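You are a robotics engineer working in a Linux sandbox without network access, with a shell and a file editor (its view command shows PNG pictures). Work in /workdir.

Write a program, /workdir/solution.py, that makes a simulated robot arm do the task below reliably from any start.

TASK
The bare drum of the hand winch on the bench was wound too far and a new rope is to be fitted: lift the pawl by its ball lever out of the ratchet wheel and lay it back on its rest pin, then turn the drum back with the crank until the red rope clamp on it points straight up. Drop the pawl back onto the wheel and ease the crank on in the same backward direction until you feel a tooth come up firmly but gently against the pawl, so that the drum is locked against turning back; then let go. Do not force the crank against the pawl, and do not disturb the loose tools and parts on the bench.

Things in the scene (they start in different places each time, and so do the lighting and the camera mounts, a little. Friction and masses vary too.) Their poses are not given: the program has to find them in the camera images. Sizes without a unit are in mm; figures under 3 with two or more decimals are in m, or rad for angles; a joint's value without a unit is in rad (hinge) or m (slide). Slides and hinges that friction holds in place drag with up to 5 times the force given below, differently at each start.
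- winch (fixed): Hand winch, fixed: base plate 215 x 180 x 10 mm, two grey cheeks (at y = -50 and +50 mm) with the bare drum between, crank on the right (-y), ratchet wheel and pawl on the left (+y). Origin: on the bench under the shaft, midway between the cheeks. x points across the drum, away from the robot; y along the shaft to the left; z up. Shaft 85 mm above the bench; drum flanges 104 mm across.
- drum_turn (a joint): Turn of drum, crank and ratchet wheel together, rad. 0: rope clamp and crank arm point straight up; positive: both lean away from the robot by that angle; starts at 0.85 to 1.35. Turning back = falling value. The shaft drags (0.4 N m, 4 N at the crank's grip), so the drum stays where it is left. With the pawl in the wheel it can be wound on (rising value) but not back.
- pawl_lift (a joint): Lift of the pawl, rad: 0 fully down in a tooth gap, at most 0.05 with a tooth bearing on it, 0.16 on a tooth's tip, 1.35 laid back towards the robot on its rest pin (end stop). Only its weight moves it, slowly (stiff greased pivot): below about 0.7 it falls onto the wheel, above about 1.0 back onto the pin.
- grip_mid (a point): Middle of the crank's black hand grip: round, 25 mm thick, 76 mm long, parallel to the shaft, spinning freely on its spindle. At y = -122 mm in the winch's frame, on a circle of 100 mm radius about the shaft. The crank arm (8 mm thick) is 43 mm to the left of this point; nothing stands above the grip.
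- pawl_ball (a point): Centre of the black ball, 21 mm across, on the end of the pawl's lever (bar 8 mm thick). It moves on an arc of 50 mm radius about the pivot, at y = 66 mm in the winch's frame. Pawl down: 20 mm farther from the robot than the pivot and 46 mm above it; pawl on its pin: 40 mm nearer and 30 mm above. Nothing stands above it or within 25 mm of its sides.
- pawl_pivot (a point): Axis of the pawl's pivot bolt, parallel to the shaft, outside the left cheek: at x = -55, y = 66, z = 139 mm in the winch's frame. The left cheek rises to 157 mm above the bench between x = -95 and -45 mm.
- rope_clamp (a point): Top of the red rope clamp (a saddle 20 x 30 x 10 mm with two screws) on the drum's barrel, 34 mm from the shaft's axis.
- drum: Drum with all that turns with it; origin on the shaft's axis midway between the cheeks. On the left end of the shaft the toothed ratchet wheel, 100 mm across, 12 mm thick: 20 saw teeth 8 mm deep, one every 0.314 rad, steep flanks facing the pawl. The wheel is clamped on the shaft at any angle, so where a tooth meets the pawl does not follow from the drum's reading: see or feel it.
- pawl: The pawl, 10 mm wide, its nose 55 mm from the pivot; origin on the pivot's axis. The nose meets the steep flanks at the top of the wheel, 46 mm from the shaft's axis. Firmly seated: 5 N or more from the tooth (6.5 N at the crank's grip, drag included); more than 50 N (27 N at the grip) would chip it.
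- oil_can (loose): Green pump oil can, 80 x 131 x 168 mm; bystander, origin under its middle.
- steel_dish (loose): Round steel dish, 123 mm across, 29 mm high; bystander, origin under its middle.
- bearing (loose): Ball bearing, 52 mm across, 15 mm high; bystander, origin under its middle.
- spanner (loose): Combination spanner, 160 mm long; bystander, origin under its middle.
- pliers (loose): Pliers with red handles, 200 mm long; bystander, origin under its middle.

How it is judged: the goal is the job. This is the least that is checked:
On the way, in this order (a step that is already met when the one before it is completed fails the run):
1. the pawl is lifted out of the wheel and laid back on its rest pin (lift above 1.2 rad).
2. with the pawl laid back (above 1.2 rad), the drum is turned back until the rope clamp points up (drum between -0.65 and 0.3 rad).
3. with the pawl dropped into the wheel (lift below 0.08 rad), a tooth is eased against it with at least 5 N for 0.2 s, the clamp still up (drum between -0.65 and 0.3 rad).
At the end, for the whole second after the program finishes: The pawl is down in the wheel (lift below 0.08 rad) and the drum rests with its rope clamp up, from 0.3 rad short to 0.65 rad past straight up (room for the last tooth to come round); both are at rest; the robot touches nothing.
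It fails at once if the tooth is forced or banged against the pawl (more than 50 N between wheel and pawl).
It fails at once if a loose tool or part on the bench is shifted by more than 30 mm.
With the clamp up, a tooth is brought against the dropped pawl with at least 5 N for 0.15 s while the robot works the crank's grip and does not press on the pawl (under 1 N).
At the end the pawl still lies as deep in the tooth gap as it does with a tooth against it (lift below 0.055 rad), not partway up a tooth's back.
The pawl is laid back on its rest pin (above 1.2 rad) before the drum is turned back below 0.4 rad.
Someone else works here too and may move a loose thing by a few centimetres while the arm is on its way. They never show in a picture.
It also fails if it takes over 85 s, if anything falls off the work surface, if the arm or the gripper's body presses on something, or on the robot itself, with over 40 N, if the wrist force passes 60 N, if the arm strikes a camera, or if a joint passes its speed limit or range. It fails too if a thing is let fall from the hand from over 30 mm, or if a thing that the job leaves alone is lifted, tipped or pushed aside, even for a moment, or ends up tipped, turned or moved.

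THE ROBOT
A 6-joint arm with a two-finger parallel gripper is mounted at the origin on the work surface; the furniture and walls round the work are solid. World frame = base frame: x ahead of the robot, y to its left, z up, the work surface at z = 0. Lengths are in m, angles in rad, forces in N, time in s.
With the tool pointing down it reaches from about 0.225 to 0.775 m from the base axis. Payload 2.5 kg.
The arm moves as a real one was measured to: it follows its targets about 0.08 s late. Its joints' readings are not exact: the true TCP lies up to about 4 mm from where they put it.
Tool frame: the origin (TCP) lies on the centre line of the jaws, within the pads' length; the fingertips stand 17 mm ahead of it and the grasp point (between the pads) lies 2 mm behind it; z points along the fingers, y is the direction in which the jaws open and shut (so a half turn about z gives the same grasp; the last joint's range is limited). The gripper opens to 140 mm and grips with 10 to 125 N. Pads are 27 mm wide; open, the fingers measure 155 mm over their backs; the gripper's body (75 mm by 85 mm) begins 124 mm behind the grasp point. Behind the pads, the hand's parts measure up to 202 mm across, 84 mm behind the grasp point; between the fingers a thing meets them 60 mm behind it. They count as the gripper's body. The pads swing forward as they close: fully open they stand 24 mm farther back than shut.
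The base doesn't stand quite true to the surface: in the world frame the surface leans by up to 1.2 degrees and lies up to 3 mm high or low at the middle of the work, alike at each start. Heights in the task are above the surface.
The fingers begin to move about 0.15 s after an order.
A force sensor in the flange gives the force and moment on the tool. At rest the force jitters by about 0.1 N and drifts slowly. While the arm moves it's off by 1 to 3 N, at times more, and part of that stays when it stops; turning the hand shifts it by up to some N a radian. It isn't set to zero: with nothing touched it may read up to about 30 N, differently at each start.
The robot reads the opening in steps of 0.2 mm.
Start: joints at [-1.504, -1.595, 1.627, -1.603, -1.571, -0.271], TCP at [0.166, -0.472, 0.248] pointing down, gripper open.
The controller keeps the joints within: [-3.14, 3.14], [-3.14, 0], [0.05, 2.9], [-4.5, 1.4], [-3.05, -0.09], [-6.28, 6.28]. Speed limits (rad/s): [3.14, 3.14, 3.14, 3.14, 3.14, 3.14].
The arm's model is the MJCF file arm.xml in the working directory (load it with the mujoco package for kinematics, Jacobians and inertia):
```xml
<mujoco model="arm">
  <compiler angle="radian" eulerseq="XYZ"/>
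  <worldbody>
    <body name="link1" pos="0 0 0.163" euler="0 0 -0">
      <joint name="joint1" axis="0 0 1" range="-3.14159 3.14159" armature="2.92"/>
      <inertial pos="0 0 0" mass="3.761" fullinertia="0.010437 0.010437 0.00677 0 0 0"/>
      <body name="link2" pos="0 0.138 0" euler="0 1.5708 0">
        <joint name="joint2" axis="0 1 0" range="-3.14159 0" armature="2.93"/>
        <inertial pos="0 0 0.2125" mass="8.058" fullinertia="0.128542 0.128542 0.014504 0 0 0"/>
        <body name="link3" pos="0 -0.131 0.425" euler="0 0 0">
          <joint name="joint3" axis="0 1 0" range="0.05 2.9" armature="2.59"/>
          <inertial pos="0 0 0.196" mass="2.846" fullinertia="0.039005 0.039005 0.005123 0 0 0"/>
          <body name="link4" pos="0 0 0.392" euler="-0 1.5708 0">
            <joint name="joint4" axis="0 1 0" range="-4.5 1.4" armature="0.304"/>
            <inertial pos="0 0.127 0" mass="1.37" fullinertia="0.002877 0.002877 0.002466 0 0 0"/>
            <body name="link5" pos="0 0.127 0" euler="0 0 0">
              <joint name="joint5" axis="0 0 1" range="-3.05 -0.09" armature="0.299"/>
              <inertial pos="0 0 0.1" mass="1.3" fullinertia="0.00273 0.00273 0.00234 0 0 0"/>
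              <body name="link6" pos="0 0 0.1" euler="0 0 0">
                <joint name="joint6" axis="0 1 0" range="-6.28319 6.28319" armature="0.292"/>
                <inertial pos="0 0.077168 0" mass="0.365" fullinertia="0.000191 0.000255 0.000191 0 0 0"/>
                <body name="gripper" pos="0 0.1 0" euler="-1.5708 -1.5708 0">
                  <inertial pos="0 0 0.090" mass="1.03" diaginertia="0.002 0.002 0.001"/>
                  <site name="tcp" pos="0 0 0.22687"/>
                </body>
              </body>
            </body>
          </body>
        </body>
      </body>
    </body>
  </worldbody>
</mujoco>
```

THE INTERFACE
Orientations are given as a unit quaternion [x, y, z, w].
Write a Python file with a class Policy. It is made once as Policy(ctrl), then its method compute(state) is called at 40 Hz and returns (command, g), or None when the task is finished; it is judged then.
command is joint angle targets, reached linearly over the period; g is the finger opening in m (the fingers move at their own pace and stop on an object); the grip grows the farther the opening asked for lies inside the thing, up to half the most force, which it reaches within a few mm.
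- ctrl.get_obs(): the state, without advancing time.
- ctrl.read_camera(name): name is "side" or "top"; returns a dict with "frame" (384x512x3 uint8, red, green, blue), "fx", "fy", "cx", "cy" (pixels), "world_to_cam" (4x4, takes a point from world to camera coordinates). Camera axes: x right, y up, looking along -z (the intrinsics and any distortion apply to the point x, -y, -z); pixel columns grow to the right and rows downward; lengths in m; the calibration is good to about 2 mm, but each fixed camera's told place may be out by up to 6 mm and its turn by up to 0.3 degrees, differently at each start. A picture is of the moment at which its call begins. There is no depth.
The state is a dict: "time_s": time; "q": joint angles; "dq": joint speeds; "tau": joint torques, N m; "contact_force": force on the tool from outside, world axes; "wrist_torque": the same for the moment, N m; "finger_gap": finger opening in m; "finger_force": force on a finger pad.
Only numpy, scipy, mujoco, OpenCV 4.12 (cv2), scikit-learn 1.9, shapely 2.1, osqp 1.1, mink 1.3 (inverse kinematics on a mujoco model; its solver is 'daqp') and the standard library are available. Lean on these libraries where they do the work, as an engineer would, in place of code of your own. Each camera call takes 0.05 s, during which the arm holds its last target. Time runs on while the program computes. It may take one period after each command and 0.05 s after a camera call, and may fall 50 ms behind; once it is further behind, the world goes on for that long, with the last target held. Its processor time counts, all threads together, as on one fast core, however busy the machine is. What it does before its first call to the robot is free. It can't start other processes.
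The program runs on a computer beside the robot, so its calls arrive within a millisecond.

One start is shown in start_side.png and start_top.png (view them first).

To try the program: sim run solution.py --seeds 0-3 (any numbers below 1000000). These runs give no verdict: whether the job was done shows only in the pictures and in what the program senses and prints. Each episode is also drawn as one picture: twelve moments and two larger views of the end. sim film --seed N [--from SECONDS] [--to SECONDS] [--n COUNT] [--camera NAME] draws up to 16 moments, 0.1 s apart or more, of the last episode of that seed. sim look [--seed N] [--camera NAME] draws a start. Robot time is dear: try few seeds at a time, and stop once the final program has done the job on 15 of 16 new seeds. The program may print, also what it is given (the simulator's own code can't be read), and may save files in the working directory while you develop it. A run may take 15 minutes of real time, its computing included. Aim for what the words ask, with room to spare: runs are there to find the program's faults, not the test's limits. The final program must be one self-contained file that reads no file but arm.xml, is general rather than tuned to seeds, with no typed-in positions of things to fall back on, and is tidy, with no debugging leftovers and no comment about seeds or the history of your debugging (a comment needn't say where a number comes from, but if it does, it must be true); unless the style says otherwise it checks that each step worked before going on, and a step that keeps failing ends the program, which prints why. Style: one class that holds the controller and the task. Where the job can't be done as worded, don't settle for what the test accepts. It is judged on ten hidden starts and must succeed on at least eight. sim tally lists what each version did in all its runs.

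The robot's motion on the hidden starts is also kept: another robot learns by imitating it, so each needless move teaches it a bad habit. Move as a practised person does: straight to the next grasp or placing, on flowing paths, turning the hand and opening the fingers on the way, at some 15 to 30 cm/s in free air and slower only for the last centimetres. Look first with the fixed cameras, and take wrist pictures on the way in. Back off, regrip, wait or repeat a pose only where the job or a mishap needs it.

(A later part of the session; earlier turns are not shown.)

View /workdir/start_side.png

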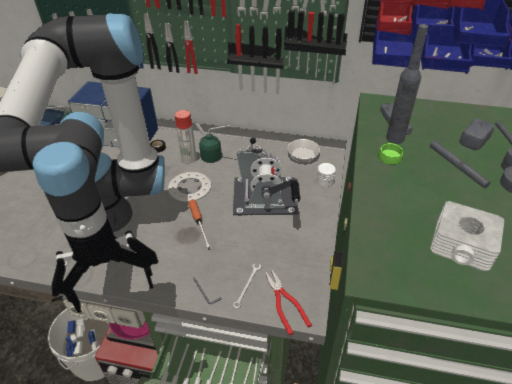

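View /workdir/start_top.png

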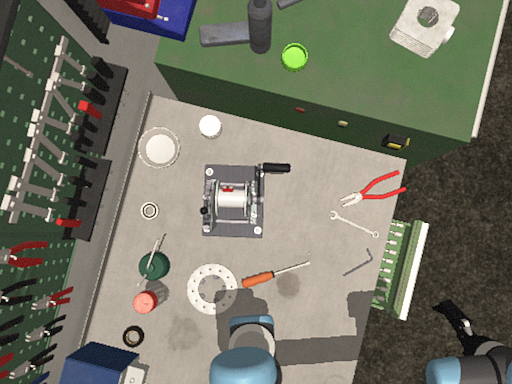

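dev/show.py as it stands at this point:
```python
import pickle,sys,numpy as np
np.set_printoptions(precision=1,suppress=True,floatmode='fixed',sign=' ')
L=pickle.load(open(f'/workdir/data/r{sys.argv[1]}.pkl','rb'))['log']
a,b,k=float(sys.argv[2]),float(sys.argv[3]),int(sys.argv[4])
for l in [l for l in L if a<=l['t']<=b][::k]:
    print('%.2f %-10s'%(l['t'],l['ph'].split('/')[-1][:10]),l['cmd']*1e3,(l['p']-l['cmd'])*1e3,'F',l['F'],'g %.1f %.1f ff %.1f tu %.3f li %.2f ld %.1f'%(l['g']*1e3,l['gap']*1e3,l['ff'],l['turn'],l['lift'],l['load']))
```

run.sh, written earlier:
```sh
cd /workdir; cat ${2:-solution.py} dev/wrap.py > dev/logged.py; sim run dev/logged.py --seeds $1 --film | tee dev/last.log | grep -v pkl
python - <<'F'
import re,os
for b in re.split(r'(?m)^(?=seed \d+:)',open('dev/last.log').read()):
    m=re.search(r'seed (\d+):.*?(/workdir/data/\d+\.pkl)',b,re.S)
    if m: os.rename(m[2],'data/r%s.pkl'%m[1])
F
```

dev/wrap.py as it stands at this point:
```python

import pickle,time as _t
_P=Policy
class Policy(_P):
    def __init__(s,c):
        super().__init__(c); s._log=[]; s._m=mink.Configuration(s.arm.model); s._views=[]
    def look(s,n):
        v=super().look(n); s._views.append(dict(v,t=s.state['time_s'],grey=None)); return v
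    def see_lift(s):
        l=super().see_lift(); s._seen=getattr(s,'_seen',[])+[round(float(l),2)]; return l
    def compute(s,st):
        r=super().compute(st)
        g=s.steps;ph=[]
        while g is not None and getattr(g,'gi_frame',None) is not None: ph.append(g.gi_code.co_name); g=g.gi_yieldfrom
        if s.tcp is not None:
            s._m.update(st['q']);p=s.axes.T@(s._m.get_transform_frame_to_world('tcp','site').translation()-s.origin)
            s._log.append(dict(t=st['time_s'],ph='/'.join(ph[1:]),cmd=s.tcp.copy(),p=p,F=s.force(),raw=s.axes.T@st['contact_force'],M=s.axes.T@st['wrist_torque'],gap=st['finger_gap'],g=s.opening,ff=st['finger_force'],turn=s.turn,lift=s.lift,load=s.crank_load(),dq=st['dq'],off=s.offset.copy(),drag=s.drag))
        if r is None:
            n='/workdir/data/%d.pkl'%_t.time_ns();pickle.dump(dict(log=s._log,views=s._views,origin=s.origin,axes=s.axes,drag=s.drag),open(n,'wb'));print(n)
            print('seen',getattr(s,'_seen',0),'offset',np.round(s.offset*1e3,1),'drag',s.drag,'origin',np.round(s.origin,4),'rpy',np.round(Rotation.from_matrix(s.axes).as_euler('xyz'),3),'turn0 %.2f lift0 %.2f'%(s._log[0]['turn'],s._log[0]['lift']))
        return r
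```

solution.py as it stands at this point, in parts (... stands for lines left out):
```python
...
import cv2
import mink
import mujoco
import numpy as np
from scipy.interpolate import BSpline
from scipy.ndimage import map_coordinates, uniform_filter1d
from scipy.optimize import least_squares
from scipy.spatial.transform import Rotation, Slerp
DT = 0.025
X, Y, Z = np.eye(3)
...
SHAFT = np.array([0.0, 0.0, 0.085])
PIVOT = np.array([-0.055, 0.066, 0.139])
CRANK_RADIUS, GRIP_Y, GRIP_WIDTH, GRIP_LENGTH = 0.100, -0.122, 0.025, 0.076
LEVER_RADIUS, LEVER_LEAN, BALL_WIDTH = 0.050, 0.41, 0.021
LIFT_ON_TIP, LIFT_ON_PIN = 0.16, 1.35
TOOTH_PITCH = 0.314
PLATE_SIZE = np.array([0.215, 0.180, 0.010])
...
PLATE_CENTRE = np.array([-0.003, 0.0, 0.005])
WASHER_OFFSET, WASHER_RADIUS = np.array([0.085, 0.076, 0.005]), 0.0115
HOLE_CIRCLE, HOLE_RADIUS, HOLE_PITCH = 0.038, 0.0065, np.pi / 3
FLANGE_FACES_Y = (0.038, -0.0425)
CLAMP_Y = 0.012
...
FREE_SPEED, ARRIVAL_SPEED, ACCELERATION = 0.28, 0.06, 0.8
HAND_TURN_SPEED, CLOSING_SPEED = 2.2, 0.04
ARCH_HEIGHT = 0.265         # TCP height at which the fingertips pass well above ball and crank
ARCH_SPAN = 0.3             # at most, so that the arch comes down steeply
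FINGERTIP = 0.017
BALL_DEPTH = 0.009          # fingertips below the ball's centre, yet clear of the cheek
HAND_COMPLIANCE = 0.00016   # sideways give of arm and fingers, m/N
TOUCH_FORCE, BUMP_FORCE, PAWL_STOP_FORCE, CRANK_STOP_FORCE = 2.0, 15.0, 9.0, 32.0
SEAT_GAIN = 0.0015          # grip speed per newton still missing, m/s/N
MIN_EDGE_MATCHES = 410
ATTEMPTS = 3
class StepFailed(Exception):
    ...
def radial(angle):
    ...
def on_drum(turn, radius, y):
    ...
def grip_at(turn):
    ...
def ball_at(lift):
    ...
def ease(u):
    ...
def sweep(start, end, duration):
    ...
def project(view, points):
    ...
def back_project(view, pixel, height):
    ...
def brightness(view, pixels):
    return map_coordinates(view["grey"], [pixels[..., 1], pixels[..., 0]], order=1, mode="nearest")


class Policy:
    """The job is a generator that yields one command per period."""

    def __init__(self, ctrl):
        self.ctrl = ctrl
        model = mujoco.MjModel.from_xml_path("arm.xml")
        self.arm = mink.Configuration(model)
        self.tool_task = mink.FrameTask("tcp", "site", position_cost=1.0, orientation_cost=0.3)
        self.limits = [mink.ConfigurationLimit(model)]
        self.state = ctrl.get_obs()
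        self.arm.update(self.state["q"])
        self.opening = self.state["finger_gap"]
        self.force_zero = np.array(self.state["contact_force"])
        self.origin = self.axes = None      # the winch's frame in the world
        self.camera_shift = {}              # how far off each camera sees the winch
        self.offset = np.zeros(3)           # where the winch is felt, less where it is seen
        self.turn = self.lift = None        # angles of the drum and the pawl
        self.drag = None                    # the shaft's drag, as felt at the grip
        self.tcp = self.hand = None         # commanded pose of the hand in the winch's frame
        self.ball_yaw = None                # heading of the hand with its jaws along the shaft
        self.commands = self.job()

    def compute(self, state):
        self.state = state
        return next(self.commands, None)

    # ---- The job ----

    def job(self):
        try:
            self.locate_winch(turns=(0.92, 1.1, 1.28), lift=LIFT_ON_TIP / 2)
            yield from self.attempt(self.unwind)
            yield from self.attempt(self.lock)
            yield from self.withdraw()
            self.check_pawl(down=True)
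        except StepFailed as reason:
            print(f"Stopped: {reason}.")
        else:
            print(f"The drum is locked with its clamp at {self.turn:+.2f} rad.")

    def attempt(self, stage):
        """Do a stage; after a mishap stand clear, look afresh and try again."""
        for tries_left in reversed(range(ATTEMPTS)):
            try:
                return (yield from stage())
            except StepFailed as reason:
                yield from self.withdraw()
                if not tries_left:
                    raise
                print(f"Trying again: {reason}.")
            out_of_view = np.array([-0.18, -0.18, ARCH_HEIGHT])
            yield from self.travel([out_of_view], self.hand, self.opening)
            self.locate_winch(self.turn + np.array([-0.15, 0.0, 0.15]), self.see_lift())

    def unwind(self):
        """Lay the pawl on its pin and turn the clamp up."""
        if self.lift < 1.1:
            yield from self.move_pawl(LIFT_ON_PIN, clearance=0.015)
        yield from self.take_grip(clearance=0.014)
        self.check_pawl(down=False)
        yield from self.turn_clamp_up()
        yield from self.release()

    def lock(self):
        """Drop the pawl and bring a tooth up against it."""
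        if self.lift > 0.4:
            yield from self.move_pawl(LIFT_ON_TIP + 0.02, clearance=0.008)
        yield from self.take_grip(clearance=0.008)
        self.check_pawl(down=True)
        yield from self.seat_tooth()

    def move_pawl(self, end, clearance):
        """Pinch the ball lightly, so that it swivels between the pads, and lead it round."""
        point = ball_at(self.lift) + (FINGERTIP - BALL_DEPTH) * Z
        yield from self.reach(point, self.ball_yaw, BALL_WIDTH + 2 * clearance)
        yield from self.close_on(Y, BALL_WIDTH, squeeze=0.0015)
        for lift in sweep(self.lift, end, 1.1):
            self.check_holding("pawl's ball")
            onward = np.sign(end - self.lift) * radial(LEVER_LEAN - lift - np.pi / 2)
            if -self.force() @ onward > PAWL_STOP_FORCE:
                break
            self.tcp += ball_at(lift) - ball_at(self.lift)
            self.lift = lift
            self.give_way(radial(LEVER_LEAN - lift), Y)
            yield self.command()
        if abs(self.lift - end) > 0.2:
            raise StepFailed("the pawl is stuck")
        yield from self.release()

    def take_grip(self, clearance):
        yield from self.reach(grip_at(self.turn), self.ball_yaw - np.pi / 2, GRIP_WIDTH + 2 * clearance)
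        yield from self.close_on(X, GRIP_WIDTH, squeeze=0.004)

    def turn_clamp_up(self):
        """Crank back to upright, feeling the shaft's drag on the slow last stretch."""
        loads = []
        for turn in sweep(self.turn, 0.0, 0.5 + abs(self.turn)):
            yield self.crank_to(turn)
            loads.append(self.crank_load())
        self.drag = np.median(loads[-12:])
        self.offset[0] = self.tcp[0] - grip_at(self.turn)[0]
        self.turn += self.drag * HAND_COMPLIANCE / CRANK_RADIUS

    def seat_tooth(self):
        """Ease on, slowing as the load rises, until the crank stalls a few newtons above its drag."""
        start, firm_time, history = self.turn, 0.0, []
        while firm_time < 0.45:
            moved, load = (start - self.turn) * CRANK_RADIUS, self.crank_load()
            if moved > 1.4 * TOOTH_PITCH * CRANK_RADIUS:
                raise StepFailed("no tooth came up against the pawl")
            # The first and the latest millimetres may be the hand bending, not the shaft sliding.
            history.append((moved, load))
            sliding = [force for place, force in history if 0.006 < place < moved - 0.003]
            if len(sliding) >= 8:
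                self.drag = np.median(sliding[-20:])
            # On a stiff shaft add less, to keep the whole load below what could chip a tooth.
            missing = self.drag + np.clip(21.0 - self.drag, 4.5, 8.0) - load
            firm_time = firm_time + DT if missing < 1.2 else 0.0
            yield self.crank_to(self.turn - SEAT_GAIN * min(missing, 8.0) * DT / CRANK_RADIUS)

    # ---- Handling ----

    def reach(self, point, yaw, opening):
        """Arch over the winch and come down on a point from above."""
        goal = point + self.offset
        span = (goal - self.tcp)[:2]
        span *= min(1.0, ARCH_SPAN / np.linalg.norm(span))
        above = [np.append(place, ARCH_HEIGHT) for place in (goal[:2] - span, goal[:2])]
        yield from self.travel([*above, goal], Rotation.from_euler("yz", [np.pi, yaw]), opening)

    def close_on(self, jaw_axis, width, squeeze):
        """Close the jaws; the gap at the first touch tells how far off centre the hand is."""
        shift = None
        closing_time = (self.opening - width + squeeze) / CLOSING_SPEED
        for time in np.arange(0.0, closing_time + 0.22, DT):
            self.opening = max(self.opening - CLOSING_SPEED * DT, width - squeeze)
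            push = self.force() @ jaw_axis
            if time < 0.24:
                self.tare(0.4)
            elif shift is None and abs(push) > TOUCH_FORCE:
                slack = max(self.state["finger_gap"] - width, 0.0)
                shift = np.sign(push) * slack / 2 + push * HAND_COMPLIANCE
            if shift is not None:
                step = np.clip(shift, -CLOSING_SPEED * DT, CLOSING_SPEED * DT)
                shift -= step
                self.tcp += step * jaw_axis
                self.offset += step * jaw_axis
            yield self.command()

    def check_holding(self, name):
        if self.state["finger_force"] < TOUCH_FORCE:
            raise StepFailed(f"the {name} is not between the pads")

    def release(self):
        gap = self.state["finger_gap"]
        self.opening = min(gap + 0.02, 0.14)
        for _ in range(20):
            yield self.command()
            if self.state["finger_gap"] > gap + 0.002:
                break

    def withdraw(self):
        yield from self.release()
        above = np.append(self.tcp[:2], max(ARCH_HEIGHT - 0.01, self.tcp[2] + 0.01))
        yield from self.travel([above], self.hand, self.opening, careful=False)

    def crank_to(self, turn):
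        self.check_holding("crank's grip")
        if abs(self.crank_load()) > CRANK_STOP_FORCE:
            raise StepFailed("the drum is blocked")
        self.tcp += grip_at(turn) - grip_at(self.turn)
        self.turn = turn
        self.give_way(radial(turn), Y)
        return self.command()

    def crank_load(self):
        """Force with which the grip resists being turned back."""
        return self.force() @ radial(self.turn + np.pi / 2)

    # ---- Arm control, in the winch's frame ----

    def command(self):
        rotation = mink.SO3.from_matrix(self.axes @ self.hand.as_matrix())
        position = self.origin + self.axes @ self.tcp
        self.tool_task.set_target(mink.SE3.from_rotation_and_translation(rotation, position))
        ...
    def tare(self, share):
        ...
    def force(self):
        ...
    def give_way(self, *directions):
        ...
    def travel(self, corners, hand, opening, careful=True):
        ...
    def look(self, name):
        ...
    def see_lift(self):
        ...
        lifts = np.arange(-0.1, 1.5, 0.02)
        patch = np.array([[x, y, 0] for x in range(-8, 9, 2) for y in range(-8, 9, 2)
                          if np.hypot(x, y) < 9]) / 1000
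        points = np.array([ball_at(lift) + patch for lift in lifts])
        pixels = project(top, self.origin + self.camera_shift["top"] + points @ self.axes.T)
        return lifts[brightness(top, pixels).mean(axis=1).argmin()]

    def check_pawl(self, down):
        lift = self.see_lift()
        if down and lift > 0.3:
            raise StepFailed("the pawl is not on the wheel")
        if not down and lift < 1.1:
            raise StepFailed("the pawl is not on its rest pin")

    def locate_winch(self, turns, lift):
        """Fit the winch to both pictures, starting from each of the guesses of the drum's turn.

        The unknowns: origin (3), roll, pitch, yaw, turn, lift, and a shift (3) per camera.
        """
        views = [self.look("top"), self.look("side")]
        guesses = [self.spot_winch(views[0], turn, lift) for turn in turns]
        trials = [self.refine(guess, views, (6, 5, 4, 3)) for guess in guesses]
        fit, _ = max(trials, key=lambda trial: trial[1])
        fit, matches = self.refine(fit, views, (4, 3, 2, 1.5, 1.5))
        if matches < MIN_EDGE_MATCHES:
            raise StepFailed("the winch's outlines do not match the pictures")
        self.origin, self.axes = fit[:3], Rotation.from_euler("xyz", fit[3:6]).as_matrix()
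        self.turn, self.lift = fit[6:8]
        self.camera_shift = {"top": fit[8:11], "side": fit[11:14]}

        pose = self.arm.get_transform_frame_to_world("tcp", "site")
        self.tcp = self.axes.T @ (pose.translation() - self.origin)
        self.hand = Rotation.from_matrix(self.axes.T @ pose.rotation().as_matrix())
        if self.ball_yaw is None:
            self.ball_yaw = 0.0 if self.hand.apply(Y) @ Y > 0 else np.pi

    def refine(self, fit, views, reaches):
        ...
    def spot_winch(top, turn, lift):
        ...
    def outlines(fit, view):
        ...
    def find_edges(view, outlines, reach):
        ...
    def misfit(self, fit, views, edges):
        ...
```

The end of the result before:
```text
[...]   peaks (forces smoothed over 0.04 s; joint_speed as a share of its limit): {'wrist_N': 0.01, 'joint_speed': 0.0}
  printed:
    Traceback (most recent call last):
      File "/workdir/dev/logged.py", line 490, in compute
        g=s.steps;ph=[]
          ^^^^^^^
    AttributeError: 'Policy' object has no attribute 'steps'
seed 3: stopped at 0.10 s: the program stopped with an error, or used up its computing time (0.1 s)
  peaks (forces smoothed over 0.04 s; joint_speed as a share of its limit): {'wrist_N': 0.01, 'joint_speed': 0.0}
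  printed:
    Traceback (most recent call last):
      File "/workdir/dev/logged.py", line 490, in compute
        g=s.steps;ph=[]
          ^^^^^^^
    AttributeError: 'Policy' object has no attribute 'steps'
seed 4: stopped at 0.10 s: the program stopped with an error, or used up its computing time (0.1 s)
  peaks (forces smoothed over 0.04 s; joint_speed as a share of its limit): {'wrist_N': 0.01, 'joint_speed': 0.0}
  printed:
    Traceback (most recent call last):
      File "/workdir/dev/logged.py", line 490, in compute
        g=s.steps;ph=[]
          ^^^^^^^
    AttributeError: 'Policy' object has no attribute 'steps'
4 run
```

```bash
cd /workdir; sed -i 's/s\.steps/s.commands/' dev/wrap.py; python - <<'E'
w=open('dev/wrap.py').read()
w=w.replace("        if r is None:\n","""        if r is None:
            vs=[s.look('top'),s.look('side')];f=np.r_[s.origin,Rotation.from_matrix(s.axes).as_euler('xyz'),s.turn,0.08,s.camera_shift['top'],s.camera_shift['side']]
            f,m=s.refine(f,vs,(3,2,2,1.5,1.5,1.5));sl=[l for l in s._log if 'seat_tooth' in l['ph']]
            print('END turn %.3f (kin %.3f) lift %.3f m %d'%(f[6],s.turn,f[7],m), 'drag1 %.1f drag2 %.1f peak %.1f last %.1f'%(sl[0]['drag'],sl[-1]['drag'],max(l['load'] for l in sl),np.mean([l['load'] for l in sl[-10:]])) if sl else '')
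""")
open('dev/wrap.py','w').write(w)
E
bash dev/run.sh 1-4
```

```text
seed 1: ran (21.62 s, 0.45 s of it while the program computed)
  peaks (forces smoothed over 0.04 s; joint_speed as a share of its limit): {'wrist_N': 18.53, 'joint_speed': 0.57}
  printed:
    The drum is locked with its clamp at -0.20 rad.
    END turn -0.154 (kin -0.199) lift 0.006 m 366 drag1 10.3 drag2 10.3 peak 18.9 last 18.2
    seen [1.34, 0.1, 0.0] offset [ 1.7 -3.1  0. ] drag 10.329713760012947 origin [0.5691 0.0829 0.    ] rpy [-0.013 -0.002 -0.018] turn0 0.98 lift0 0.11
seed 2: ran (20.57 s, 0.33 s of it while the program computed)
  peaks (forces smoothed over 0.04 s; joint_speed as a share of its limit): {'wrist_N': 18.87, 'joint_speed': 0.56}
  printed:
    The drum is locked with its clamp at -0.09 rad.
    END turn -0.062 (kin -0.090) lift 0.004 m 423 drag1 10.5 drag2 10.5 peak 18.8 last 18.4
    seen [1.34, 0.02, 0.0] offset [-3.9 -5.2  0. ] drag 10.518009462852373 origin [0.5327 0.0047 0.0015] rpy [-0.015 -0.01  -0.245] turn0 1.15 lift0 0.14
seed 3: ran (22.08 s, 0.41 s of it while the program computed)
  peaks (forces smoothed over 0.04 s; joint_speed as a share of its limit): {'wrist_N': 15.44, 'joint_speed': 0.59}
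  printed:
    The drum is locked with its clamp at -0.32 rad.
    END turn -0.291 (kin -0.317) lift 0.030 m 413 drag1 6.8 drag2 6.5 peak 14.8 last 14.6
    seen [1.38, 0.14, 0.04] offset [-3.3 -0.   0. ] drag 6.544599212490897 origin [ 5.178e-01 -8.900e-03 -1.000e-04] rpy [-0.022  0.003  0.051] turn0 0.89 lift0 0.15
seed 4: ran (22.72 s, 0.34 s of it while the program computed)
  peaks (forces smoothed over 0.04 s; joint_speed as a share of its limit): {'wrist_N': 17.56, 'joint_speed': 0.57}
  printed:
    The drum is locked with its clamp at -0.31 rad.
    END turn -0.265 (kin -0.308) lift -0.011 m 402 drag1 8.8 drag2 9.5 peak 17.8 last 17.5
    seen [1.34, 0.14, 0.0] offset [4.3 0.  0. ] drag 9.504938090529256 origin [ 0.5719  0.0312 -0.0006] rpy [-0.014 -0.005 -0.253] turn0 1.16 lift0 0.09
seed 1 drawn, picture: /workdir/pics/film_38_1.png
seed 2 drawn, picture: /workdir/pics/film_38_2.png
seed 3 drawn, picture: /workdir/pics/film_38_3.png
seed 4 drawn, picture: /workdir/pics/film_38_4.png
4 run
```

```bash
cd /workdir; python dev/show.py 2 3 20 4 | awk '!/travel/ || NR%5==0'
```

View /workdir/pics/film_38_3.png

```text
3.40 close_on   [-41.7  66.0 195.2] [-0.1 -0.0  0.2] F [ 0.0  0.1 -0.2] g 48.0 51.0 ff 0.0 tu 1.152 li 0.14 ld 0.2
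3.50 close_on   [-41.7  66.0 195.2] [-0.0  0.0 -0.0] F [ 0.1  0.0  0.1] g 44.0 51.0 ff 0.0 tu 1.152 li 0.14 ld -0.0
3.60 close_on   [-41.7  66.0 195.2] [-0.0 -0.0 -0.0] F [-0.1  0.0  0.2] g 40.0 47.2 ff 0.0 tu 1.152 li 0.14 ld -0.2
3.70 close_on   [-41.7  66.0 195.2] [-0.0  0.0 -0.0] F [-0.3 -0.0  0.2] g 36.0 43.1 ff 0.0 tu 1.152 li 0.14 ld -0.3
3.80 close_on   [-41.7  66.0 195.2] [ 0.0  0.0 -0.0] F [ 0.1 -0.0  0.2] g 32.0 39.3 ff 0.0 tu 1.152 li 0.14 ld -0.1
3.90 close_on   [-41.7  66.0 195.2] [ 0.0  0.0 -0.0] F [-0.0 -0.2  0.0] g 28.0 35.3 ff 0.0 tu 1.152 li 0.14 ld -0.0
4.00 close_on   [-41.7  66.0 195.2] [ 0.0 -0.0  0.0] F [-0.0  0.1  0.3] g 24.0 31.2 ff 0.1 tu 1.152 li 0.14 ld -0.3
4.10 close_on   [-41.7  62.0 195.2] [ 0.1  2.6  0.1] F [-0.7 -6.0  2.4] g 20.0 27.4 ff 2.9 tu 1.152 li 0.14 ld -2.5
4.20 close_on   [-41.7  60.8 195.2] [ 0.1  1.1  0.1] F [-1.0 -0.3  0.4] g 19.5 23.2 ff 0.0 tu 1.152 li 0.14 ld -0.8
4.30 close_on   [-41.7  60.8 195.2] [ 0.1 -0.0  0.1] F [-0.5 -0.1  1.6] g 19.5 19.8 ff 7.3 tu 1.152 li 0.14 ld -1.6
4.40 move_pawl  [-42.1  60.8 195.3] [ 0.4 -0.0  0.0] F [-0.3  0.4  1.0] g 19.5 19.8 ff 7.9 tu 1.152 li 0.15 ld -1.0
4.50 move_pawl  [-44.6  60.8 195.9] [ 2.5  0.0 -0.5] F [ 0.9  1.2  0.6] g 19.5 19.8 ff 7.8 tu 1.152 li 0.20 ld -0.1
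4.60 move_pawl  [-49.2  60.8 196.7] [ 4.7  0.0 -0.7] F [ 2.0  0.5  0.1] g 19.5 19.8 ff 7.8 tu 1.152 li 0.29 ld 0.7
4.70 move_pawl  [-55.5  60.8 197.0] [ 6.4 -0.0 -0.3] F [ 2.4 -0.2 -0.0] g 19.5 19.8 ff 7.8 tu 1.152 li 0.42 ld 1.0
4.80 move_pawl  [-62.8  60.8 196.4] [ 7.6  0.0  0.7] F [ 2.4  0.8  0.1] g 19.5 19.8 ff 7.9 tu 1.152 li 0.57 ld 0.9
4.90 move_pawl  [-70.5  60.8 194.5] [ 8.1  0.0  2.0] F [ 1.6 -0.1  1.0] g 19.5 19.8 ff 7.9 tu 1.152 li 0.73 ld -0.3
5.00 move_pawl  [-77.9  60.8 191.5] [ 7.8  0.0  3.3] F [ 0.5  0.2  1.0] g 19.5 19.8 ff 8.0 tu 1.152 li 0.89 ld -0.7
5.10 move_pawl  [-84.3  60.8 187.5] [ 6.9  0.0  4.2] F [ 0.7 -0.6  2.3] g 19.5 19.8 ff 8.0 tu 1.152 li 1.04 ld -1.9
5.20 move_pawl  [-89.5  60.8 183.4] [ 5.4  0.0  4.5] F [-1.0  0.0  2.2] g 19.5 19.8 ff 8.0 tu 1.152 li 1.17 ld -2.4
5.30 move_pawl  [-93.0  60.8 179.7] [ 3.8  0.0  4.0] F [-1.4  0.3  1.5] g 19.5 19.8 ff 8.0 tu 1.152 li 1.27 ld -1.9
5.40 move_pawl  [-95.0  60.8 177.2] [ 2.2  0.0  2.7] F [-1.4  0.5  1.3] g 19.5 19.8 ff 8.0 tu 1.152 li 1.33 ld -1.8
5.50 release    [-95.5  60.8 176.6] [ 0.6  0.0  0.9] F [-1.4 -0.3  0.2] g 39.8 19.8 ff 7.9 tu 1.152 li 1.35 ld -0.8
5.60 release    [-95.5  60.8 176.6] [-0.0  0.0  0.1] F [-1.0  0.3  0.2] g 39.8 19.8 ff 7.9 tu 1.152 li 1.35 ld -0.6
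5.90 travel     [-94.1  59.3 197.2] [ -1.5   1.2 -13.4] F [-0.6  0.2 -1.3] g 39.8 39.8 ff 0.0 tu 1.152 li 1.35 ld 0.9
6.40 travel     [-25.1 -10.0 263.5] [-19.3  19.8  -4.6] F [-0.3 -1.6  0.0] g 44.0 41.5 ff 0.0 tu 1.152 li 1.35 ld -0.2
6.90 travel     [  67.4 -103.1  231.1] [-15.6  15.9  16.7] F [-0.6 -2.5  1.2] g 51.4 49.1 ff 0.0 tu 1.152 li 1.35 ld -1.4
7.40 travel     [  91.3 -127.1  135.2] [-0.6  0.4  9.1] F [-1.0 -0.9 -1.0] g 53.0 53.0 ff 0.0 tu 1.152 li 1.35 ld 0.5
7.70 close_on   [  91.4 -127.2  125.6] [-0.1  0.0  0.6] F [-0.2 -0.1 -0.5] g 52.0 53.0 ff 0.0 tu 1.152 li 1.35 ld 0.4
7.80 close_on   [  91.4 -127.2  125.6] [-0.1  0.0 -0.0] F [-0.1 -0.1  0.2] g 48.0 53.0 ff 0.0 tu 1.152 li 1.35 ld -0.3
7.90 close_on   [  91.4 -127.2  125.6] [-0.0 -0.0 -0.0] F [-0.2 -0.0 -0.1] g 44.0 51.2 ff 0.0 tu 1.152 li 1.35 ld 0.0
8.00 close_on   [  91.4 -127.2  125.6] [-0.0 -0.0  0.0] F [ 0.5 -0.2  0.1] g 40.0 47.2 ff 0.0 tu 1.152 li 1.35 ld 0.1
8.10 close_on   [  91.4 -127.2  125.6] [-0.0  0.0 -0.0] F [ 0.3 -0.3  0.5] g 36.0 43.1 ff 0.0 tu 1.152 li 1.35 ld -0.3
8.20 close_on   [  91.4 -127.2  125.6] [ 0.0 -0.0  0.0] F [ 0.4  0.1  0.4] g 32.0 39.3 ff 0.0 tu 1.152 li 1.35 ld -0.3
8.30 close_on   [  91.4 -127.2  125.6] [-0.0  0.0 -0.0] F [ 0.1  0.1  0.4] g 28.0 35.3 ff 0.0 tu 1.152 li 1.35 ld -0.3
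8.40 close_on   [  90.4 -127.2  125.6] [ 0.8  0.0 -0.1] F [-4.0  0.2  0.5] g 24.0 31.2 ff 2.3 tu 1.152 li 1.35 ld -2.1
8.50 close_on   [  87.6 -127.2  125.6] [ 1.5  0.0 -0.6] F [-3.6 -0.6 -0.6] g 21.0 27.4 ff 2.4 tu 1.152 li 1.35 ld -0.9
8.60 close_on   [  87.6 -127.2  125.6] [ 0.4 -0.0 -0.2] F [ 5.7 -0.7 -5.7] g 21.0 24.2 ff 30.2 tu 1.152 li 1.35 ld 7.5
8.70 close_on   [  87.6 -127.2  125.6] [ 0.4 -0.0 -0.0] F [ 5.8 -0.6 -3.9] g 21.0 23.0 ff 53.1 tu 1.152 li 1.35 ld 5.9
8.85 turn_clamp [  87.3 -127.2  126.8] [ 0.7 -0.0 -1.1] F [ 6.4 -0.4 -5.5] g 21.0 23.0 ff 53.0 tu 1.140 li 1.35 ld 7.7
8.95 turn_clamp [  86.0 -127.2  129.9] [ 1.6 -0.0 -3.3] F [ 8.2 -0.4 -9.3] g 21.0 23.0 ff 52.9 tu 1.107 li 1.35 ld 12.0
9.05 turn_clamp [  83.6 -127.2  134.5] [ 2.6  0.0 -5.0] F [ 8.2 -0.8 -8.8] g 21.0 23.0 ff 52.9 tu 1.055 li 1.35 ld 11.7
9.15 turn_clamp [  80.1 -127.2  140.4] [ 3.7 -0.0 -6.3] F [ 8.7 -1.2 -9.4] g 21.0 23.0 ff 52.9 tu 0.987 li 1.35 ld 12.6
9.25 turn_clamp [  75.3 -127.2  146.9] [ 5.0  0.0 -7.0] F [ 8.5  0.2 -9.1] g 21.0 23.0 ff 52.9 tu 0.906 li 1.35 ld 12.4
9.35 turn_clamp [  69.4 -127.2  153.8] [ 6.3 -0.0 -7.3] F [ 9.0  0.4 -7.4] g 21.0 23.0 ff 52.9 tu 0.815 li 1.35 ld 11.6
9.45 turn_clamp [  62.3 -127.2  160.6] [ 7.5  0.0 -7.2] F [ 8.9 -0.2 -7.6] g 21.0 23.0 ff 52.9 tu 0.717 li 1.35 ld 11.7
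9.55 turn_clamp [  54.3 -127.2  166.9] [ 8.5  0.0 -6.7] F [ 9.1  0.3 -7.9] g 21.0 23.0 ff 52.9 tu 0.615 li 1.35 ld 12.0
9.65 turn_clamp [  45.6 -127.2  172.4] [ 9.3  0.0 -5.8] F [10.2 -0.6 -6.8] g 21.0 23.0 ff 53.0 tu 0.512 li 1.35 ld 12.2
9.75 turn_clamp [  36.5 -127.2  176.9] [ 9.7  0.0 -4.7] F [ 9.8 -0.3 -6.5] g 21.0 23.0 ff 53.0 tu 0.411 li 1.35 ld 11.6
9.85 turn_clamp [  27.5 -127.2  180.2] [ 9.8  0.0 -3.5] F [10.0  0.1 -6.2] g 21.0 23.0 ff 53.1 tu 0.314 li 1.35 ld 11.4
9.95 turn_clamp [  18.9 -127.2  182.5] [ 9.5  0.0 -2.3] F [10.2  0.2 -4.7] g 21.0 23.0 ff 53.2 tu 0.225 li 1.35 ld 11.0
10.05 turn_clamp [  11.3 -127.2  183.9] [ 8.7  0.0 -1.3] F [10.7  0.5 -2.8] g 21.0 23.0 ff 53.3 tu 0.147 li 1.35 ld 11.0
10.15 turn_clamp [   4.9 -127.2  184.6] [ 7.5  0.0 -0.4] F [10.1  0.1 -3.1] g 21.0 23.0 ff 53.4 tu 0.083 li 1.35 ld 10.3
10.25 turn_clamp [   0.1 -127.2  184.9] [ 6.0  0.0  0.1] F [10.6 -0.6 -1.9] g 21.0 23.0 ff 53.5 tu 0.035 li 1.35 ld 10.6
10.35 turn_clamp [  -2.8 -127.2  184.9] [ 4.1  0.0  0.4] F [10.0  0.5 -1.3] g 21.0 23.0 ff 53.5 tu 0.007 li 1.35 ld 10.0
10.45 release    [  -3.4 -127.2  184.9] [ 2.0  0.0  0.6] F [10.0  0.5 -0.1] g 43.0 23.0 ff 53.6 tu 0.017 li 1.35 ld 10.0
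10.55 release    [  -3.4 -127.2  184.9] [ 1.2  0.0  0.6] F [10.1  0.5 -0.1] g 43.0 23.0 ff 53.6 tu 0.017 li 1.35 ld 10.1
10.95 travel     [  -7.5 -119.1  225.1] [  2.9  -6.0 -19.3] F [ 0.7 -0.9 -0.3] g 42.9 43.0 ff 0.0 tu 0.017 li 1.35 ld 0.8
11.45 travel     [-57.9 -19.8 264.5] [ 11.5 -22.2   0.2] F [ 0.9  1.7  1.2] g 39.3 40.9 ff 0.0 tu 0.017 li 1.35 ld 0.9
11.95 travel     [-97.9  59.0 199.2] [ 2.9 -5.3 18.3] F [-0.1  2.4  1.4] g 37.0 37.2 ff 0.0 tu 0.017 li 1.35 ld -0.1
12.45 close_on   [-98.8  60.8 176.5] [-0.1 -0.0  0.0] F [ 0.0 -0.1  0.0] g 33.0 37.0 ff 0.0 tu 0.017 li 1.35 ld 0.0
12.55 close_on   [-98.8  60.8 176.5] [-0.0  0.0 -0.0] F [-0.0 -0.1 -0.0] g 29.0 36.2 ff 0.0 tu 0.017 li 1.35 ld -0.0
12.65 close_on   [-98.8  60.8 176.5] [ 0.0 -0.0 -0.0] F [-0.1  0.0  0.0] g 25.0 32.2 ff 0.0 tu 0.017 li 1.35 ld -0.1
12.75 close_on   [-98.8  60.8 176.5] [ 0.0  0.0  0.0] F [ 0.0  0.2 -0.0] g 21.0 28.2 ff 0.0 tu 0.017 li 1.35 ld 0.0
12.85 close_on   [-98.8  60.8 176.5] [-0.0 -0.0  0.0] F [-0.2  0.0  0.3] g 19.5 24.2 ff 0.0 tu 0.017 li 1.35 ld -0.2
12.95 close_on   [-98.8  60.8 176.5] [ 0.0  0.0  0.0] F [ 0.1  0.1  1.0] g 19.5 20.3 ff 3.5 tu 0.017 li 1.35 ld 0.1
13.05 move_pawl  [-98.8  60.8 176.6] [-0.0  0.0 -0.0] F [-0.3  0.5  0.9] g 19.5 19.8 ff 7.9 tu 0.017 li 1.35 ld -0.3
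13.15 move_pawl  [-97.6  60.8 178.1] [-1.2 -0.0 -1.4] F [-0.3  0.4 -0.8] g 19.5 19.8 ff 7.8 tu 0.017 li 1.31 ld -0.3
13.25 move_pawl  [-94.9  60.8 181.2] [-2.7 -0.0 -3.1] F [-1.1  0.7 -1.0] g 19.5 19.8 ff 7.8 tu 0.017 li 1.23 ld -1.0
13.35 move_pawl  [-90.8  60.8 185.1] [-4.3 -0.0 -4.1] F [-0.8 -0.0 -3.3] g 19.5 19.8 ff 7.8 tu 0.017 li 1.11 ld -0.8
13.45 move_pawl  [-85.2  60.8 189.2] [-5.7 -0.0 -4.3] F [-2.0 -0.1 -2.3] g 19.5 19.8 ff 7.8 tu 0.017 li 0.98 ld -2.0
13.55 move_pawl  [-78.5  60.8 192.8] [-6.9 -0.0 -3.8] F [-2.0  0.2 -2.2] g 19.5 19.8 ff 7.8 tu 0.017 li 0.82 ld -1.9
13.65 move_pawl  [-71.2  60.8 195.3] [-7.5 -0.0 -2.8] F [-1.3  0.1 -0.9] g 19.5 19.8 ff 7.8 tu 0.017 li 0.67 ld -1.3
13.75 move_pawl  [-63.8  60.8 196.7] [-7.6 -0.0 -1.6] F [-1.6 -0.1 -1.1] g 19.5 19.8 ff 7.8 tu 0.017 li 0.52 ld -1.6
13.85 move_pawl  [-57.2  60.8 197.0] [-6.9 -0.0 -0.4] F [-1.3 -0.8 -0.5] g 19.5 19.8 ff 7.9 tu 0.017 li 0.39 ld -1.3
13.95 move_pawl  [-51.8  60.8 196.6] [-5.6 -0.0  0.3] F [-1.5  0.4  0.2] g 19.5 19.8 ff 7.9 tu 0.017 li 0.28 ld -1.5
14.05 move_pawl  [-48.3  60.8 196.0] [-3.8 -0.0  0.5] F [-0.3  0.6  0.3] g 19.5 19.8 ff 7.9 tu 0.017 li 0.21 ld -0.3
14.15 move_pawl  [-47.0  60.8 195.7] [-1.5 -0.0  0.3] F [ 0.3  0.4  0.4] g 19.5 19.8 ff 7.9 tu 0.017 li 0.18 ld 0.3
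14.25 release    [-47.0  60.8 195.7] [-0.1 -0.0  0.0] F [ 0.4  0.5  0.1] g 39.8 19.8 ff 7.9 tu 0.017 li 0.18 ld 0.4
14.45 travel     [-47.0  60.7 200.2] [-0.1  0.1 -4.1] F [-0.1  0.4 -0.8] g 39.8 39.6 ff 0.0 tu 0.017 li 0.18 ld -0.1
14.95 travel     [-31.3  -4.3 263.0] [-5.4 23.4 -6.1] F [-0.9 -1.9  1.1] g 40.2 39.9 ff 0.0 tu 0.017 li 0.18 ld -0.9
15.45 travel     [  -5.6 -111.4  237.2] [-4.0 17.8 14.3] F [ 0.6 -3.3  1.3] g 41.0 40.7 ff 0.0 tu 0.017 li 0.18 ld 0.6
15.95 travel     [  -1.7 -127.2  185.3] [-0.1  0.1  3.4] F [ 0.7 -1.0 -0.2] g 41.0 41.1 ff 0.0 tu 0.017 li 0.18 ld 0.7
16.05 close_on   [  -1.7 -127.2  185.0] [-0.1  0.0  0.5] F [-0.2 -0.2 -0.1] g 39.0 41.1 ff 0.0 tu 0.017 li 0.18 ld -0.2
16.15 close_on   [  -1.7 -127.2  185.0] [-0.0  0.0 -0.0] F [ 0.0 -0.1  0.1] g 35.0 41.1 ff 0.0 tu 0.017 li 0.18 ld 0.0
16.25 close_on   [  -1.7 -127.2  185.0] [-0.0 -0.0 -0.0] F [ 0.1  0.0 -0.1] g 31.0 38.2 ff 0.0 tu 0.017 li 0.18 ld 0.1
16.35 close_on   [  -1.7 -127.2  185.0] [ 0.0 -0.0 -0.0] F [ 0.4  0.1  0.0] g 27.0 34.1 ff 0.0 tu 0.017 li 0.18 ld 0.4
16.45 close_on   [  -1.7 -127.2  185.0] [ 0.0 -0.0 -0.0] F [ 0.2 -0.1 -0.1] g 23.0 30.3 ff 0.0 tu 0.017 li 0.18 ld 0.2
16.55 close_on   [  -1.7 -127.2  185.0] [ 0.0  0.0  0.0] F [ 0.3 -0.0  0.3] g 21.0 26.2 ff 0.3 tu 0.017 li 0.18 ld 0.3
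16.65 close_on   [  -2.2 -127.2  185.0] [ 0.3 -0.0  0.2] F [-2.1  0.3  4.3] g 21.0 23.7 ff 41.8 tu 0.017 li 0.18 ld -2.2
16.75 seat_tooth [  -2.5 -127.2  185.0] [ 0.5 -0.0  0.3] F [ 0.6  0.1  2.4] g 21.0 23.0 ff 53.7 tu 0.014 li 0.18 ld 0.5
16.90 seat_tooth [  -3.7 -127.2  185.0] [ 1.5 -0.0  0.3] F [ 5.4 -0.2 -0.3] g 21.0 23.0 ff 53.5 tu 0.002 li 0.18 ld 5.4
17.00 seat_tooth [  -4.9 -127.2  184.9] [ 2.1 -0.0  0.4] F [10.7 -0.3 -3.8] g 21.0 23.0 ff 53.4 tu -0.010 li 0.18 ld 10.7
17.10 seat_tooth [  -6.1 -127.2  184.8] [ 2.3 -0.0  0.5] F [10.3  0.8 -2.0] g 21.0 23.0 ff 53.5 tu -0.022 li 0.18 ld 10.3
17.20 seat_tooth [  -7.3 -127.2  184.7] [ 2.3 -0.0  0.5] F [10.2  0.4 -1.4] g 21.0 23.0 ff 53.6 tu -0.034 li 0.18 ld 10.1
17.30 seat_tooth [  -8.4 -127.2  184.7] [ 2.3 -0.0  0.6] F [10.3  0.4 -0.9] g 21.0 23.0 ff 53.6 tu -0.046 li 0.18 ld 10.3
17.40 seat_tooth [  -9.6 -127.2  184.6] [ 2.3 -0.0  0.6] F [10.1  0.5 -1.0] g 21.0 23.0 ff 53.6 tu -0.058 li 0.18 ld 10.1
17.50 seat_tooth [ -10.8 -127.2  184.5] [ 2.3 -0.0  0.7] F [11.0  0.3 -1.1] g 21.0 23.0 ff 53.6 tu -0.070 li 0.18 ld 10.9
17.60 seat_tooth [ -12.0 -127.2  184.4] [ 2.3 -0.0  0.7] F [ 11.0   0.3   0.1] g 21.0 23.0 ff 53.7 tu -0.082 li 0.18 ld 10.9
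17.70 seat_tooth [ -12.6 -127.2  184.2] [ 2.2 -0.0  0.9] F [16.9  0.4 -3.7] g 21.0 23.0 ff 53.5 tu -0.087 li 0.18 ld 16.5
17.80 seat_tooth [ -12.7 -127.2  184.0] [ 2.1 -0.0  1.0] F [18.7  0.6 -1.9] g 21.0 23.0 ff 53.7 tu -0.089 li 0.18 ld 18.4
17.90 seat_tooth [ -12.7 -127.2  183.9] [ 2.1 -0.0  1.1] F [17.8  1.0 -0.1] g 21.0 23.0 ff 53.8 tu -0.089 li 0.18 ld 17.7
18.00 seat_tooth [ -12.8 -127.2  183.9] [ 2.1 -0.0  1.1] F [18.6  0.9 -0.0] g 21.0 23.0 ff 53.8 tu -0.090 li 0.18 ld 18.5
18.10 seat_tooth [ -12.8 -127.2  183.9] [ 2.1 -0.0  1.1] F [18.6  1.0 -0.1] g 21.0 23.0 ff 53.8 tu -0.090 li 0.18 ld 18.5
18.20 release    [ -12.8 -127.2  183.9] [ 2.1 -0.0  1.1] F [ 18.3   0.8   0.3] g 43.0 23.0 ff 53.9 tu -0.090 li 0.18 ld 18.3
18.30 release    [ -12.8 -127.2  183.9] [ 2.1 -0.0  1.1] F [ 18.5   1.0   0.4] g 43.0 23.0 ff 53.9 tu -0.090 li 0.18 ld 18.4
18.50 travel     [ -12.8 -127.2  190.6] [-0.1  0.0 -5.8] F [ 0.1  0.8 -1.4] g 43.0 43.0 ff 0.0 tu -0.090 li 0.18 ld 0.0
19.00 travel     [ -12.8 -127.2  254.9] [ 0.2 -0.1 -2.9] F [-0.2 -0.1  0.1] g 43.0 43.0 ff 0.0 tu -0.090 li 0.18 ld -0.1
```

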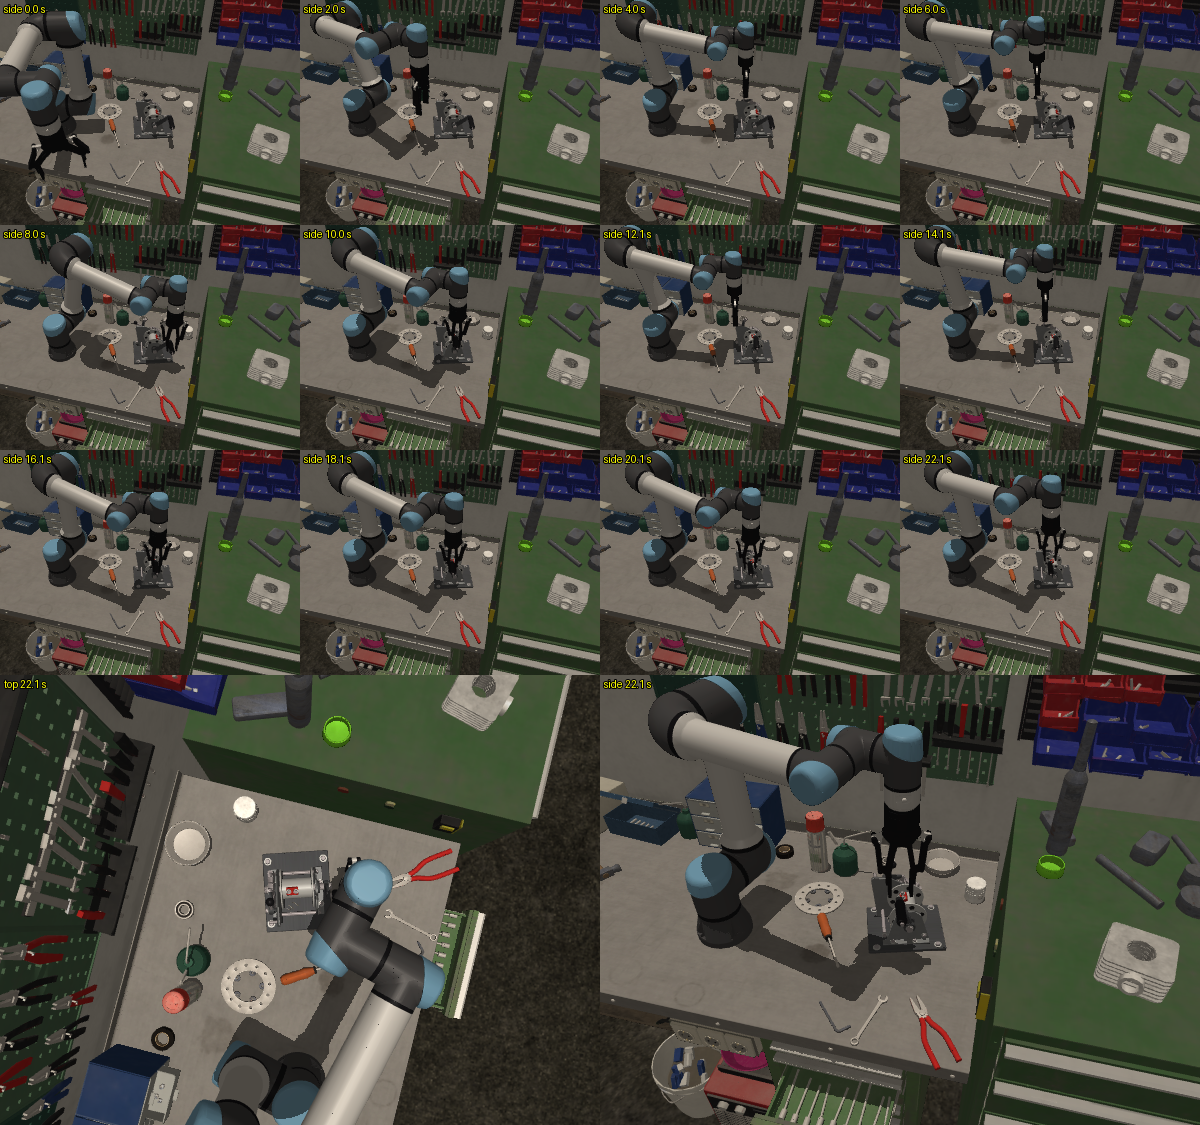

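```bash
cd /workdir; python - <<'E'
s=open('solution.py').read()
def rep(a,b):
    global s
    assert s.count(a)==1,(a,s.count(a)); s=s.replace(a,b)
rep("""            yield from self.withdraw()
            self.check_pawl(down=True)""","""            yield from self.withdraw()
            self.check_pawl("down in a tooth gap", highest=0.11)""")
rep("self.check_pawl(down=False)",'self.check_pawl("on its rest pin", lowest=1.1)')
rep("self.check_pawl(down=True)",'self.check_pawl("on the wheel", highest=0.3)')
a=s.index("    def check_pawl");b=s.index("    def locate_winch")
s=s[:a]+'''    def check_pawl(self, place, lowest=-np.inf, highest=np.inf):
        if not lowest < self.see_lift() < highest:
            raise StepFailed(f"the pawl is not {place}")

'''+s[b:]
rep("""            out_of_view = np.array([-0.18, -0.18, ARCH_HEIGHT])
            yield from self.travel([out_of_view], self.hand, self.opening)
""","""            yield from self.travel([self.axes.T @ (self.home - self.origin)], self.hand, self.opening)
""")
rep("""        self.opening = self.state["finger_gap"]
""","""        self.home = self.arm.get_transform_frame_to_world("tcp", "site").translation().copy()
        self.opening = self.state["finger_gap"]
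""")
rep("        shift = None\n","        start, shift = self.tcp.copy(), None\n")
rep("""                self.offset += step * jaw_axis
            yield self.command()
""","""            yield self.command()
        self.check_holding(name, width)
        self.offset += self.tcp - start
""")
rep("def close_on(self, jaw_axis","def close_on(self, name, jaw_axis")
rep("self.close_on(Y,","self.close_on(\"pawl's ball\", Y,");rep("self.close_on(X,","self.close_on(\"crank's grip\", X,")
rep("check_holding(\"pawl's ball\")","check_holding(\"pawl's ball\", BALL_WIDTH)");rep("check_holding(\"crank's grip\")","check_holding(\"crank's grip\", GRIP_WIDTH)")
rep("""check_holding(self, name):
        if self.state["finger_force"] < TOUCH_FORCE:""","""check_holding(self, name, width):
        if self.state["finger_force"] < TOUCH_FORCE or abs(self.state["finger_gap"] - width) > 0.006:""")
rep("""min(missing, 8.0) * DT / CRANK_RADIUS)
""","""min(missing, 8.0) * DT / CRANK_RADIUS)
        self.allow_for_bending()
""")
rep("        self.turn += self.drag * HAND_COMPLIANCE / CRANK_RADIUS\n","        self.allow_for_bending()\n")
rep("    # ---- Arm control",'''    def allow_for_bending(self):
        """Correct the drum's angle: under load the grip stays a little behind the hand."""
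        self.turn += self.crank_load() * HAND_COMPLIANCE / CRANK_RADIUS

    # ---- Arm control''')
rep("closing_time + 0.22","closing_time + 0.24")
open('solution.py','w').write(s)
E
python dev/show.py 3 3.9 4.6 2 | cut -c1-130; python dev/show.py 4 4 4.7 2 | cut -c1-130
cp solution.py dev/fault.py; cat >> dev/fault.py <<'E'

class Policy(Policy):
    n=0
    def reach(self,p,*a):
        self.n+=1
        if self.n in (1,5): p=p+0.04*Z
        yield from super().reach(p,*a)
E
bash dev/run.sh 6 dev/fault.py
```

```text
3.92 close_on   [-42.0  66.0 195.3] [ 0.0 -0.0  0.0] F [-0.1  0.1 -0.1] g 22.0 29.1 ff 0.0 tu 0.887 li 0.15 ld 0.0
3.97 close_on   [-42.0  66.0 195.3] [ 0.0 -0.0 -0.0] F [-0.0  0.4 -0.1] g 20.0 27.2 ff 0.0 tu 0.887 li 0.15 ld 0.1
4.02 close_on   [-42.0  66.0 195.3] [-0.0  0.0 -0.0] F [ 0.1  0.2 -0.1] g 19.5 25.3 ff 0.0 tu 0.887 li 0.15 ld 0.1
4.07 close_on   [-42.0  66.0 195.3] [ 0.0 -0.0  0.0] F [ 0.2 -0.0 -0.1] g 19.5 23.2 ff 0.0 tu 0.887 li 0.15 ld 0.2
4.12 close_on   [-42.0  66.0 195.3] [ 0.0 -0.0  0.0] F [ 0.0 -1.0  0.0] g 19.5 21.3 ff 0.6 tu 0.887 li 0.15 ld -0.0
4.17 close_on   [-42.0  65.6 195.3] [ 0.0  0.2  0.0] F [-0.3 -1.5  1.1] g 19.5 19.8 ff 7.5 tu 0.887 li 0.15 ld -1.1
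4.22 close_on   [-42.0  65.6 195.3] [ 0.0  0.0  0.1] F [ 0.0 -0.3  0.6] g 19.5 19.8 ff 8.0 tu 0.887 li 0.15 ld -0.4
4.27 move_pawl  [-42.3  65.6 195.4] [ 0.4 -0.0 -0.0] F [ 0.2  0.5  0.8] g 19.5 19.8 ff 8.0 tu 0.887 li 0.15 ld -0.5
4.32 move_pawl  [-43.3  65.6 195.6] [ 1.3 -0.0 -0.3] F [ 0.9  0.1  0.2] g 19.5 19.8 ff 8.0 tu 0.887 li 0.17 ld 0.4
4.37 move_pawl  [-44.8  65.6 196.0] [ 2.4 -0.0 -0.5] F [ 1.4 -0.0  0.1] g 19.5 19.8 ff 8.0 tu 0.887 li 0.20 ld 0.8
4.42 move_pawl  [-46.9  65.6 196.3] [ 3.6 -0.0 -0.7] F [ 1.7  0.5 -0.0] g 19.5 19.8 ff 8.0 tu 0.887 li 0.25 ld 1.1
4.47 move_pawl  [-49.4  65.6 196.7] [ 4.6 -0.0 -0.7] F [ 2.3  0.7  0.2] g 19.5 19.8 ff 8.0 tu 0.887 li 0.30 ld 1.3
4.52 move_pawl  [-52.4  65.6 196.9] [ 5.5 -0.0 -0.6] F [ 2.2  0.9 -0.9] g 19.5 19.8 ff 8.0 tu 0.887 li 0.36 ld 2.1
4.57 move_pawl  [-55.7  65.6 197.0] [ 6.3 -0.0 -0.3] F [ 2.8  1.1 -0.4] g 19.5 19.8 ff 8.0 tu 0.887 li 0.42 ld 2.0
4.00 close_on   [-39.1  66.0 194.4] [-0.0  0.0 -0.0] F [-0.1 -0.0 -0.2] g 31.0 38.2 ff 0.0 tu 1.159 li 0.09 ld 0.2
4.05 close_on   [-39.1  66.0 194.4] [-0.0 -0.0 -0.0] F [ 0.1 -0.2 -0.1] g 29.0 36.2 ff 0.0 tu 1.159 li 0.09 ld 0.1
4.10 close_on   [-39.1  66.0 194.4] [-0.0 -0.0 -0.0] F [-0.4  0.1 -0.3] g 27.0 34.1 ff 0.0 tu 1.159 li 0.09 ld 0.1
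4.15 close_on   [-39.1  66.0 194.4] [ 0.0  0.0  0.0] F [-0.2 -0.1 -0.2] g 25.0 32.2 ff 0.0 tu 1.159 li 0.09 ld 0.1
4.20 close_on   [-39.1  66.0 194.4] [ 0.0 -0.0  0.0] F [-0.3  0.2 -0.1] g 23.0 30.3 ff 0.0 tu 1.159 li 0.09 ld -0.0
4.25 close_on   [-39.1  66.0 194.4] [ 0.0 -0.0  0.0] F [-0.1  0.1  0.1] g 21.0 28.2 ff 0.0 tu 1.159 li 0.09 ld -0.2
4.30 close_on   [-39.1  66.0 194.4] [ 0.0  0.0 -0.0] F [-0.4  0.0 -0.2] g 19.5 26.2 ff 0.0 tu 1.159 li 0.09 ld 0.0
4.35 close_on   [-39.1  66.0 194.4] [-0.0 -0.0  0.0] F [-0.4 -0.1 -0.2] g 19.5 24.2 ff 0.0 tu 1.159 li 0.09 ld 0.0
4.40 close_on   [-39.1  66.0 194.4] [ 0.0  0.0 -0.0] F [-0.2 -0.0  0.2] g 19.5 22.2 ff 0.0 tu 1.159 li 0.09 ld -0.2
4.45 close_on   [-39.1  66.0 194.4] [-0.0  0.1  0.0] F [-0.5  1.4  0.4] g 19.5 20.3 ff 3.5 tu 1.159 li 0.09 ld -0.6
4.50 close_on   [-39.1  66.0 194.4] [ 0.0  0.1  0.1] F [-0.3  0.9  0.1] g 19.5 19.8 ff 7.9 tu 1.159 li 0.09 ld -0.2
4.55 move_pawl  [-39.2  66.0 194.4] [ 0.1  0.1  0.0] F [-0.2  0.8  0.4] g 19.5 19.8 ff 8.0 tu 1.159 li 0.09 ld -0.5
4.60 move_pawl  [-39.9  66.0 194.7] [ 0.8  0.1 -0.2] F [-0.2  0.8  0.0] g 19.5 19.8 ff 8.0 tu 1.159 li 0.10 ld -0.1
4.65 move_pawl  [-41.2  66.0 195.0] [ 1.9  0.1 -0.5] F [ 1.2  1.1 -0.5] g 19.5 19.8 ff 7.9 tu 1.159 li 0.13 ld 1.0
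4.70 move_pawl  [-43.0  66.0 195.5] [ 3.1  0.1 -0.8] F [ 1.7  0.8 -0.5] g 19.5 19.8 ff 7.9 tu 1.159 li 0.17 ld 1.1
seed 6: ran (35.37 s, 0.82 s of it while the program computed)
  peaks (forces smoothed over 0.04 s; joint_speed as a share of its limit): {'wrist_N': 18.37, 'joint_speed': 0.58}
  printed:
    Trying again: the pawl's ball is not between the pads.
    Trying again: the crank's grip is not between the pads.
    The drum is locked with its clamp at -0.05 rad.
    END turn -0.057 (kin -0.053) lift 0.037 m 401 drag1 9.9 drag2 9.9 peak 18.2 last 17.7
    seen [0.08, 1.36, 0.06, 0.04, 0.02] offset [-2.3 -4.1  0. ] drag 9.87829110647158 origin [0.5508 0.0094 0.0008] rpy [-0.019 -0.002 -0.074] turn0 1.33 lift0 0.08
seed 6 drawn, picture: /workdir/pics/film_39_6.png
1 run
```

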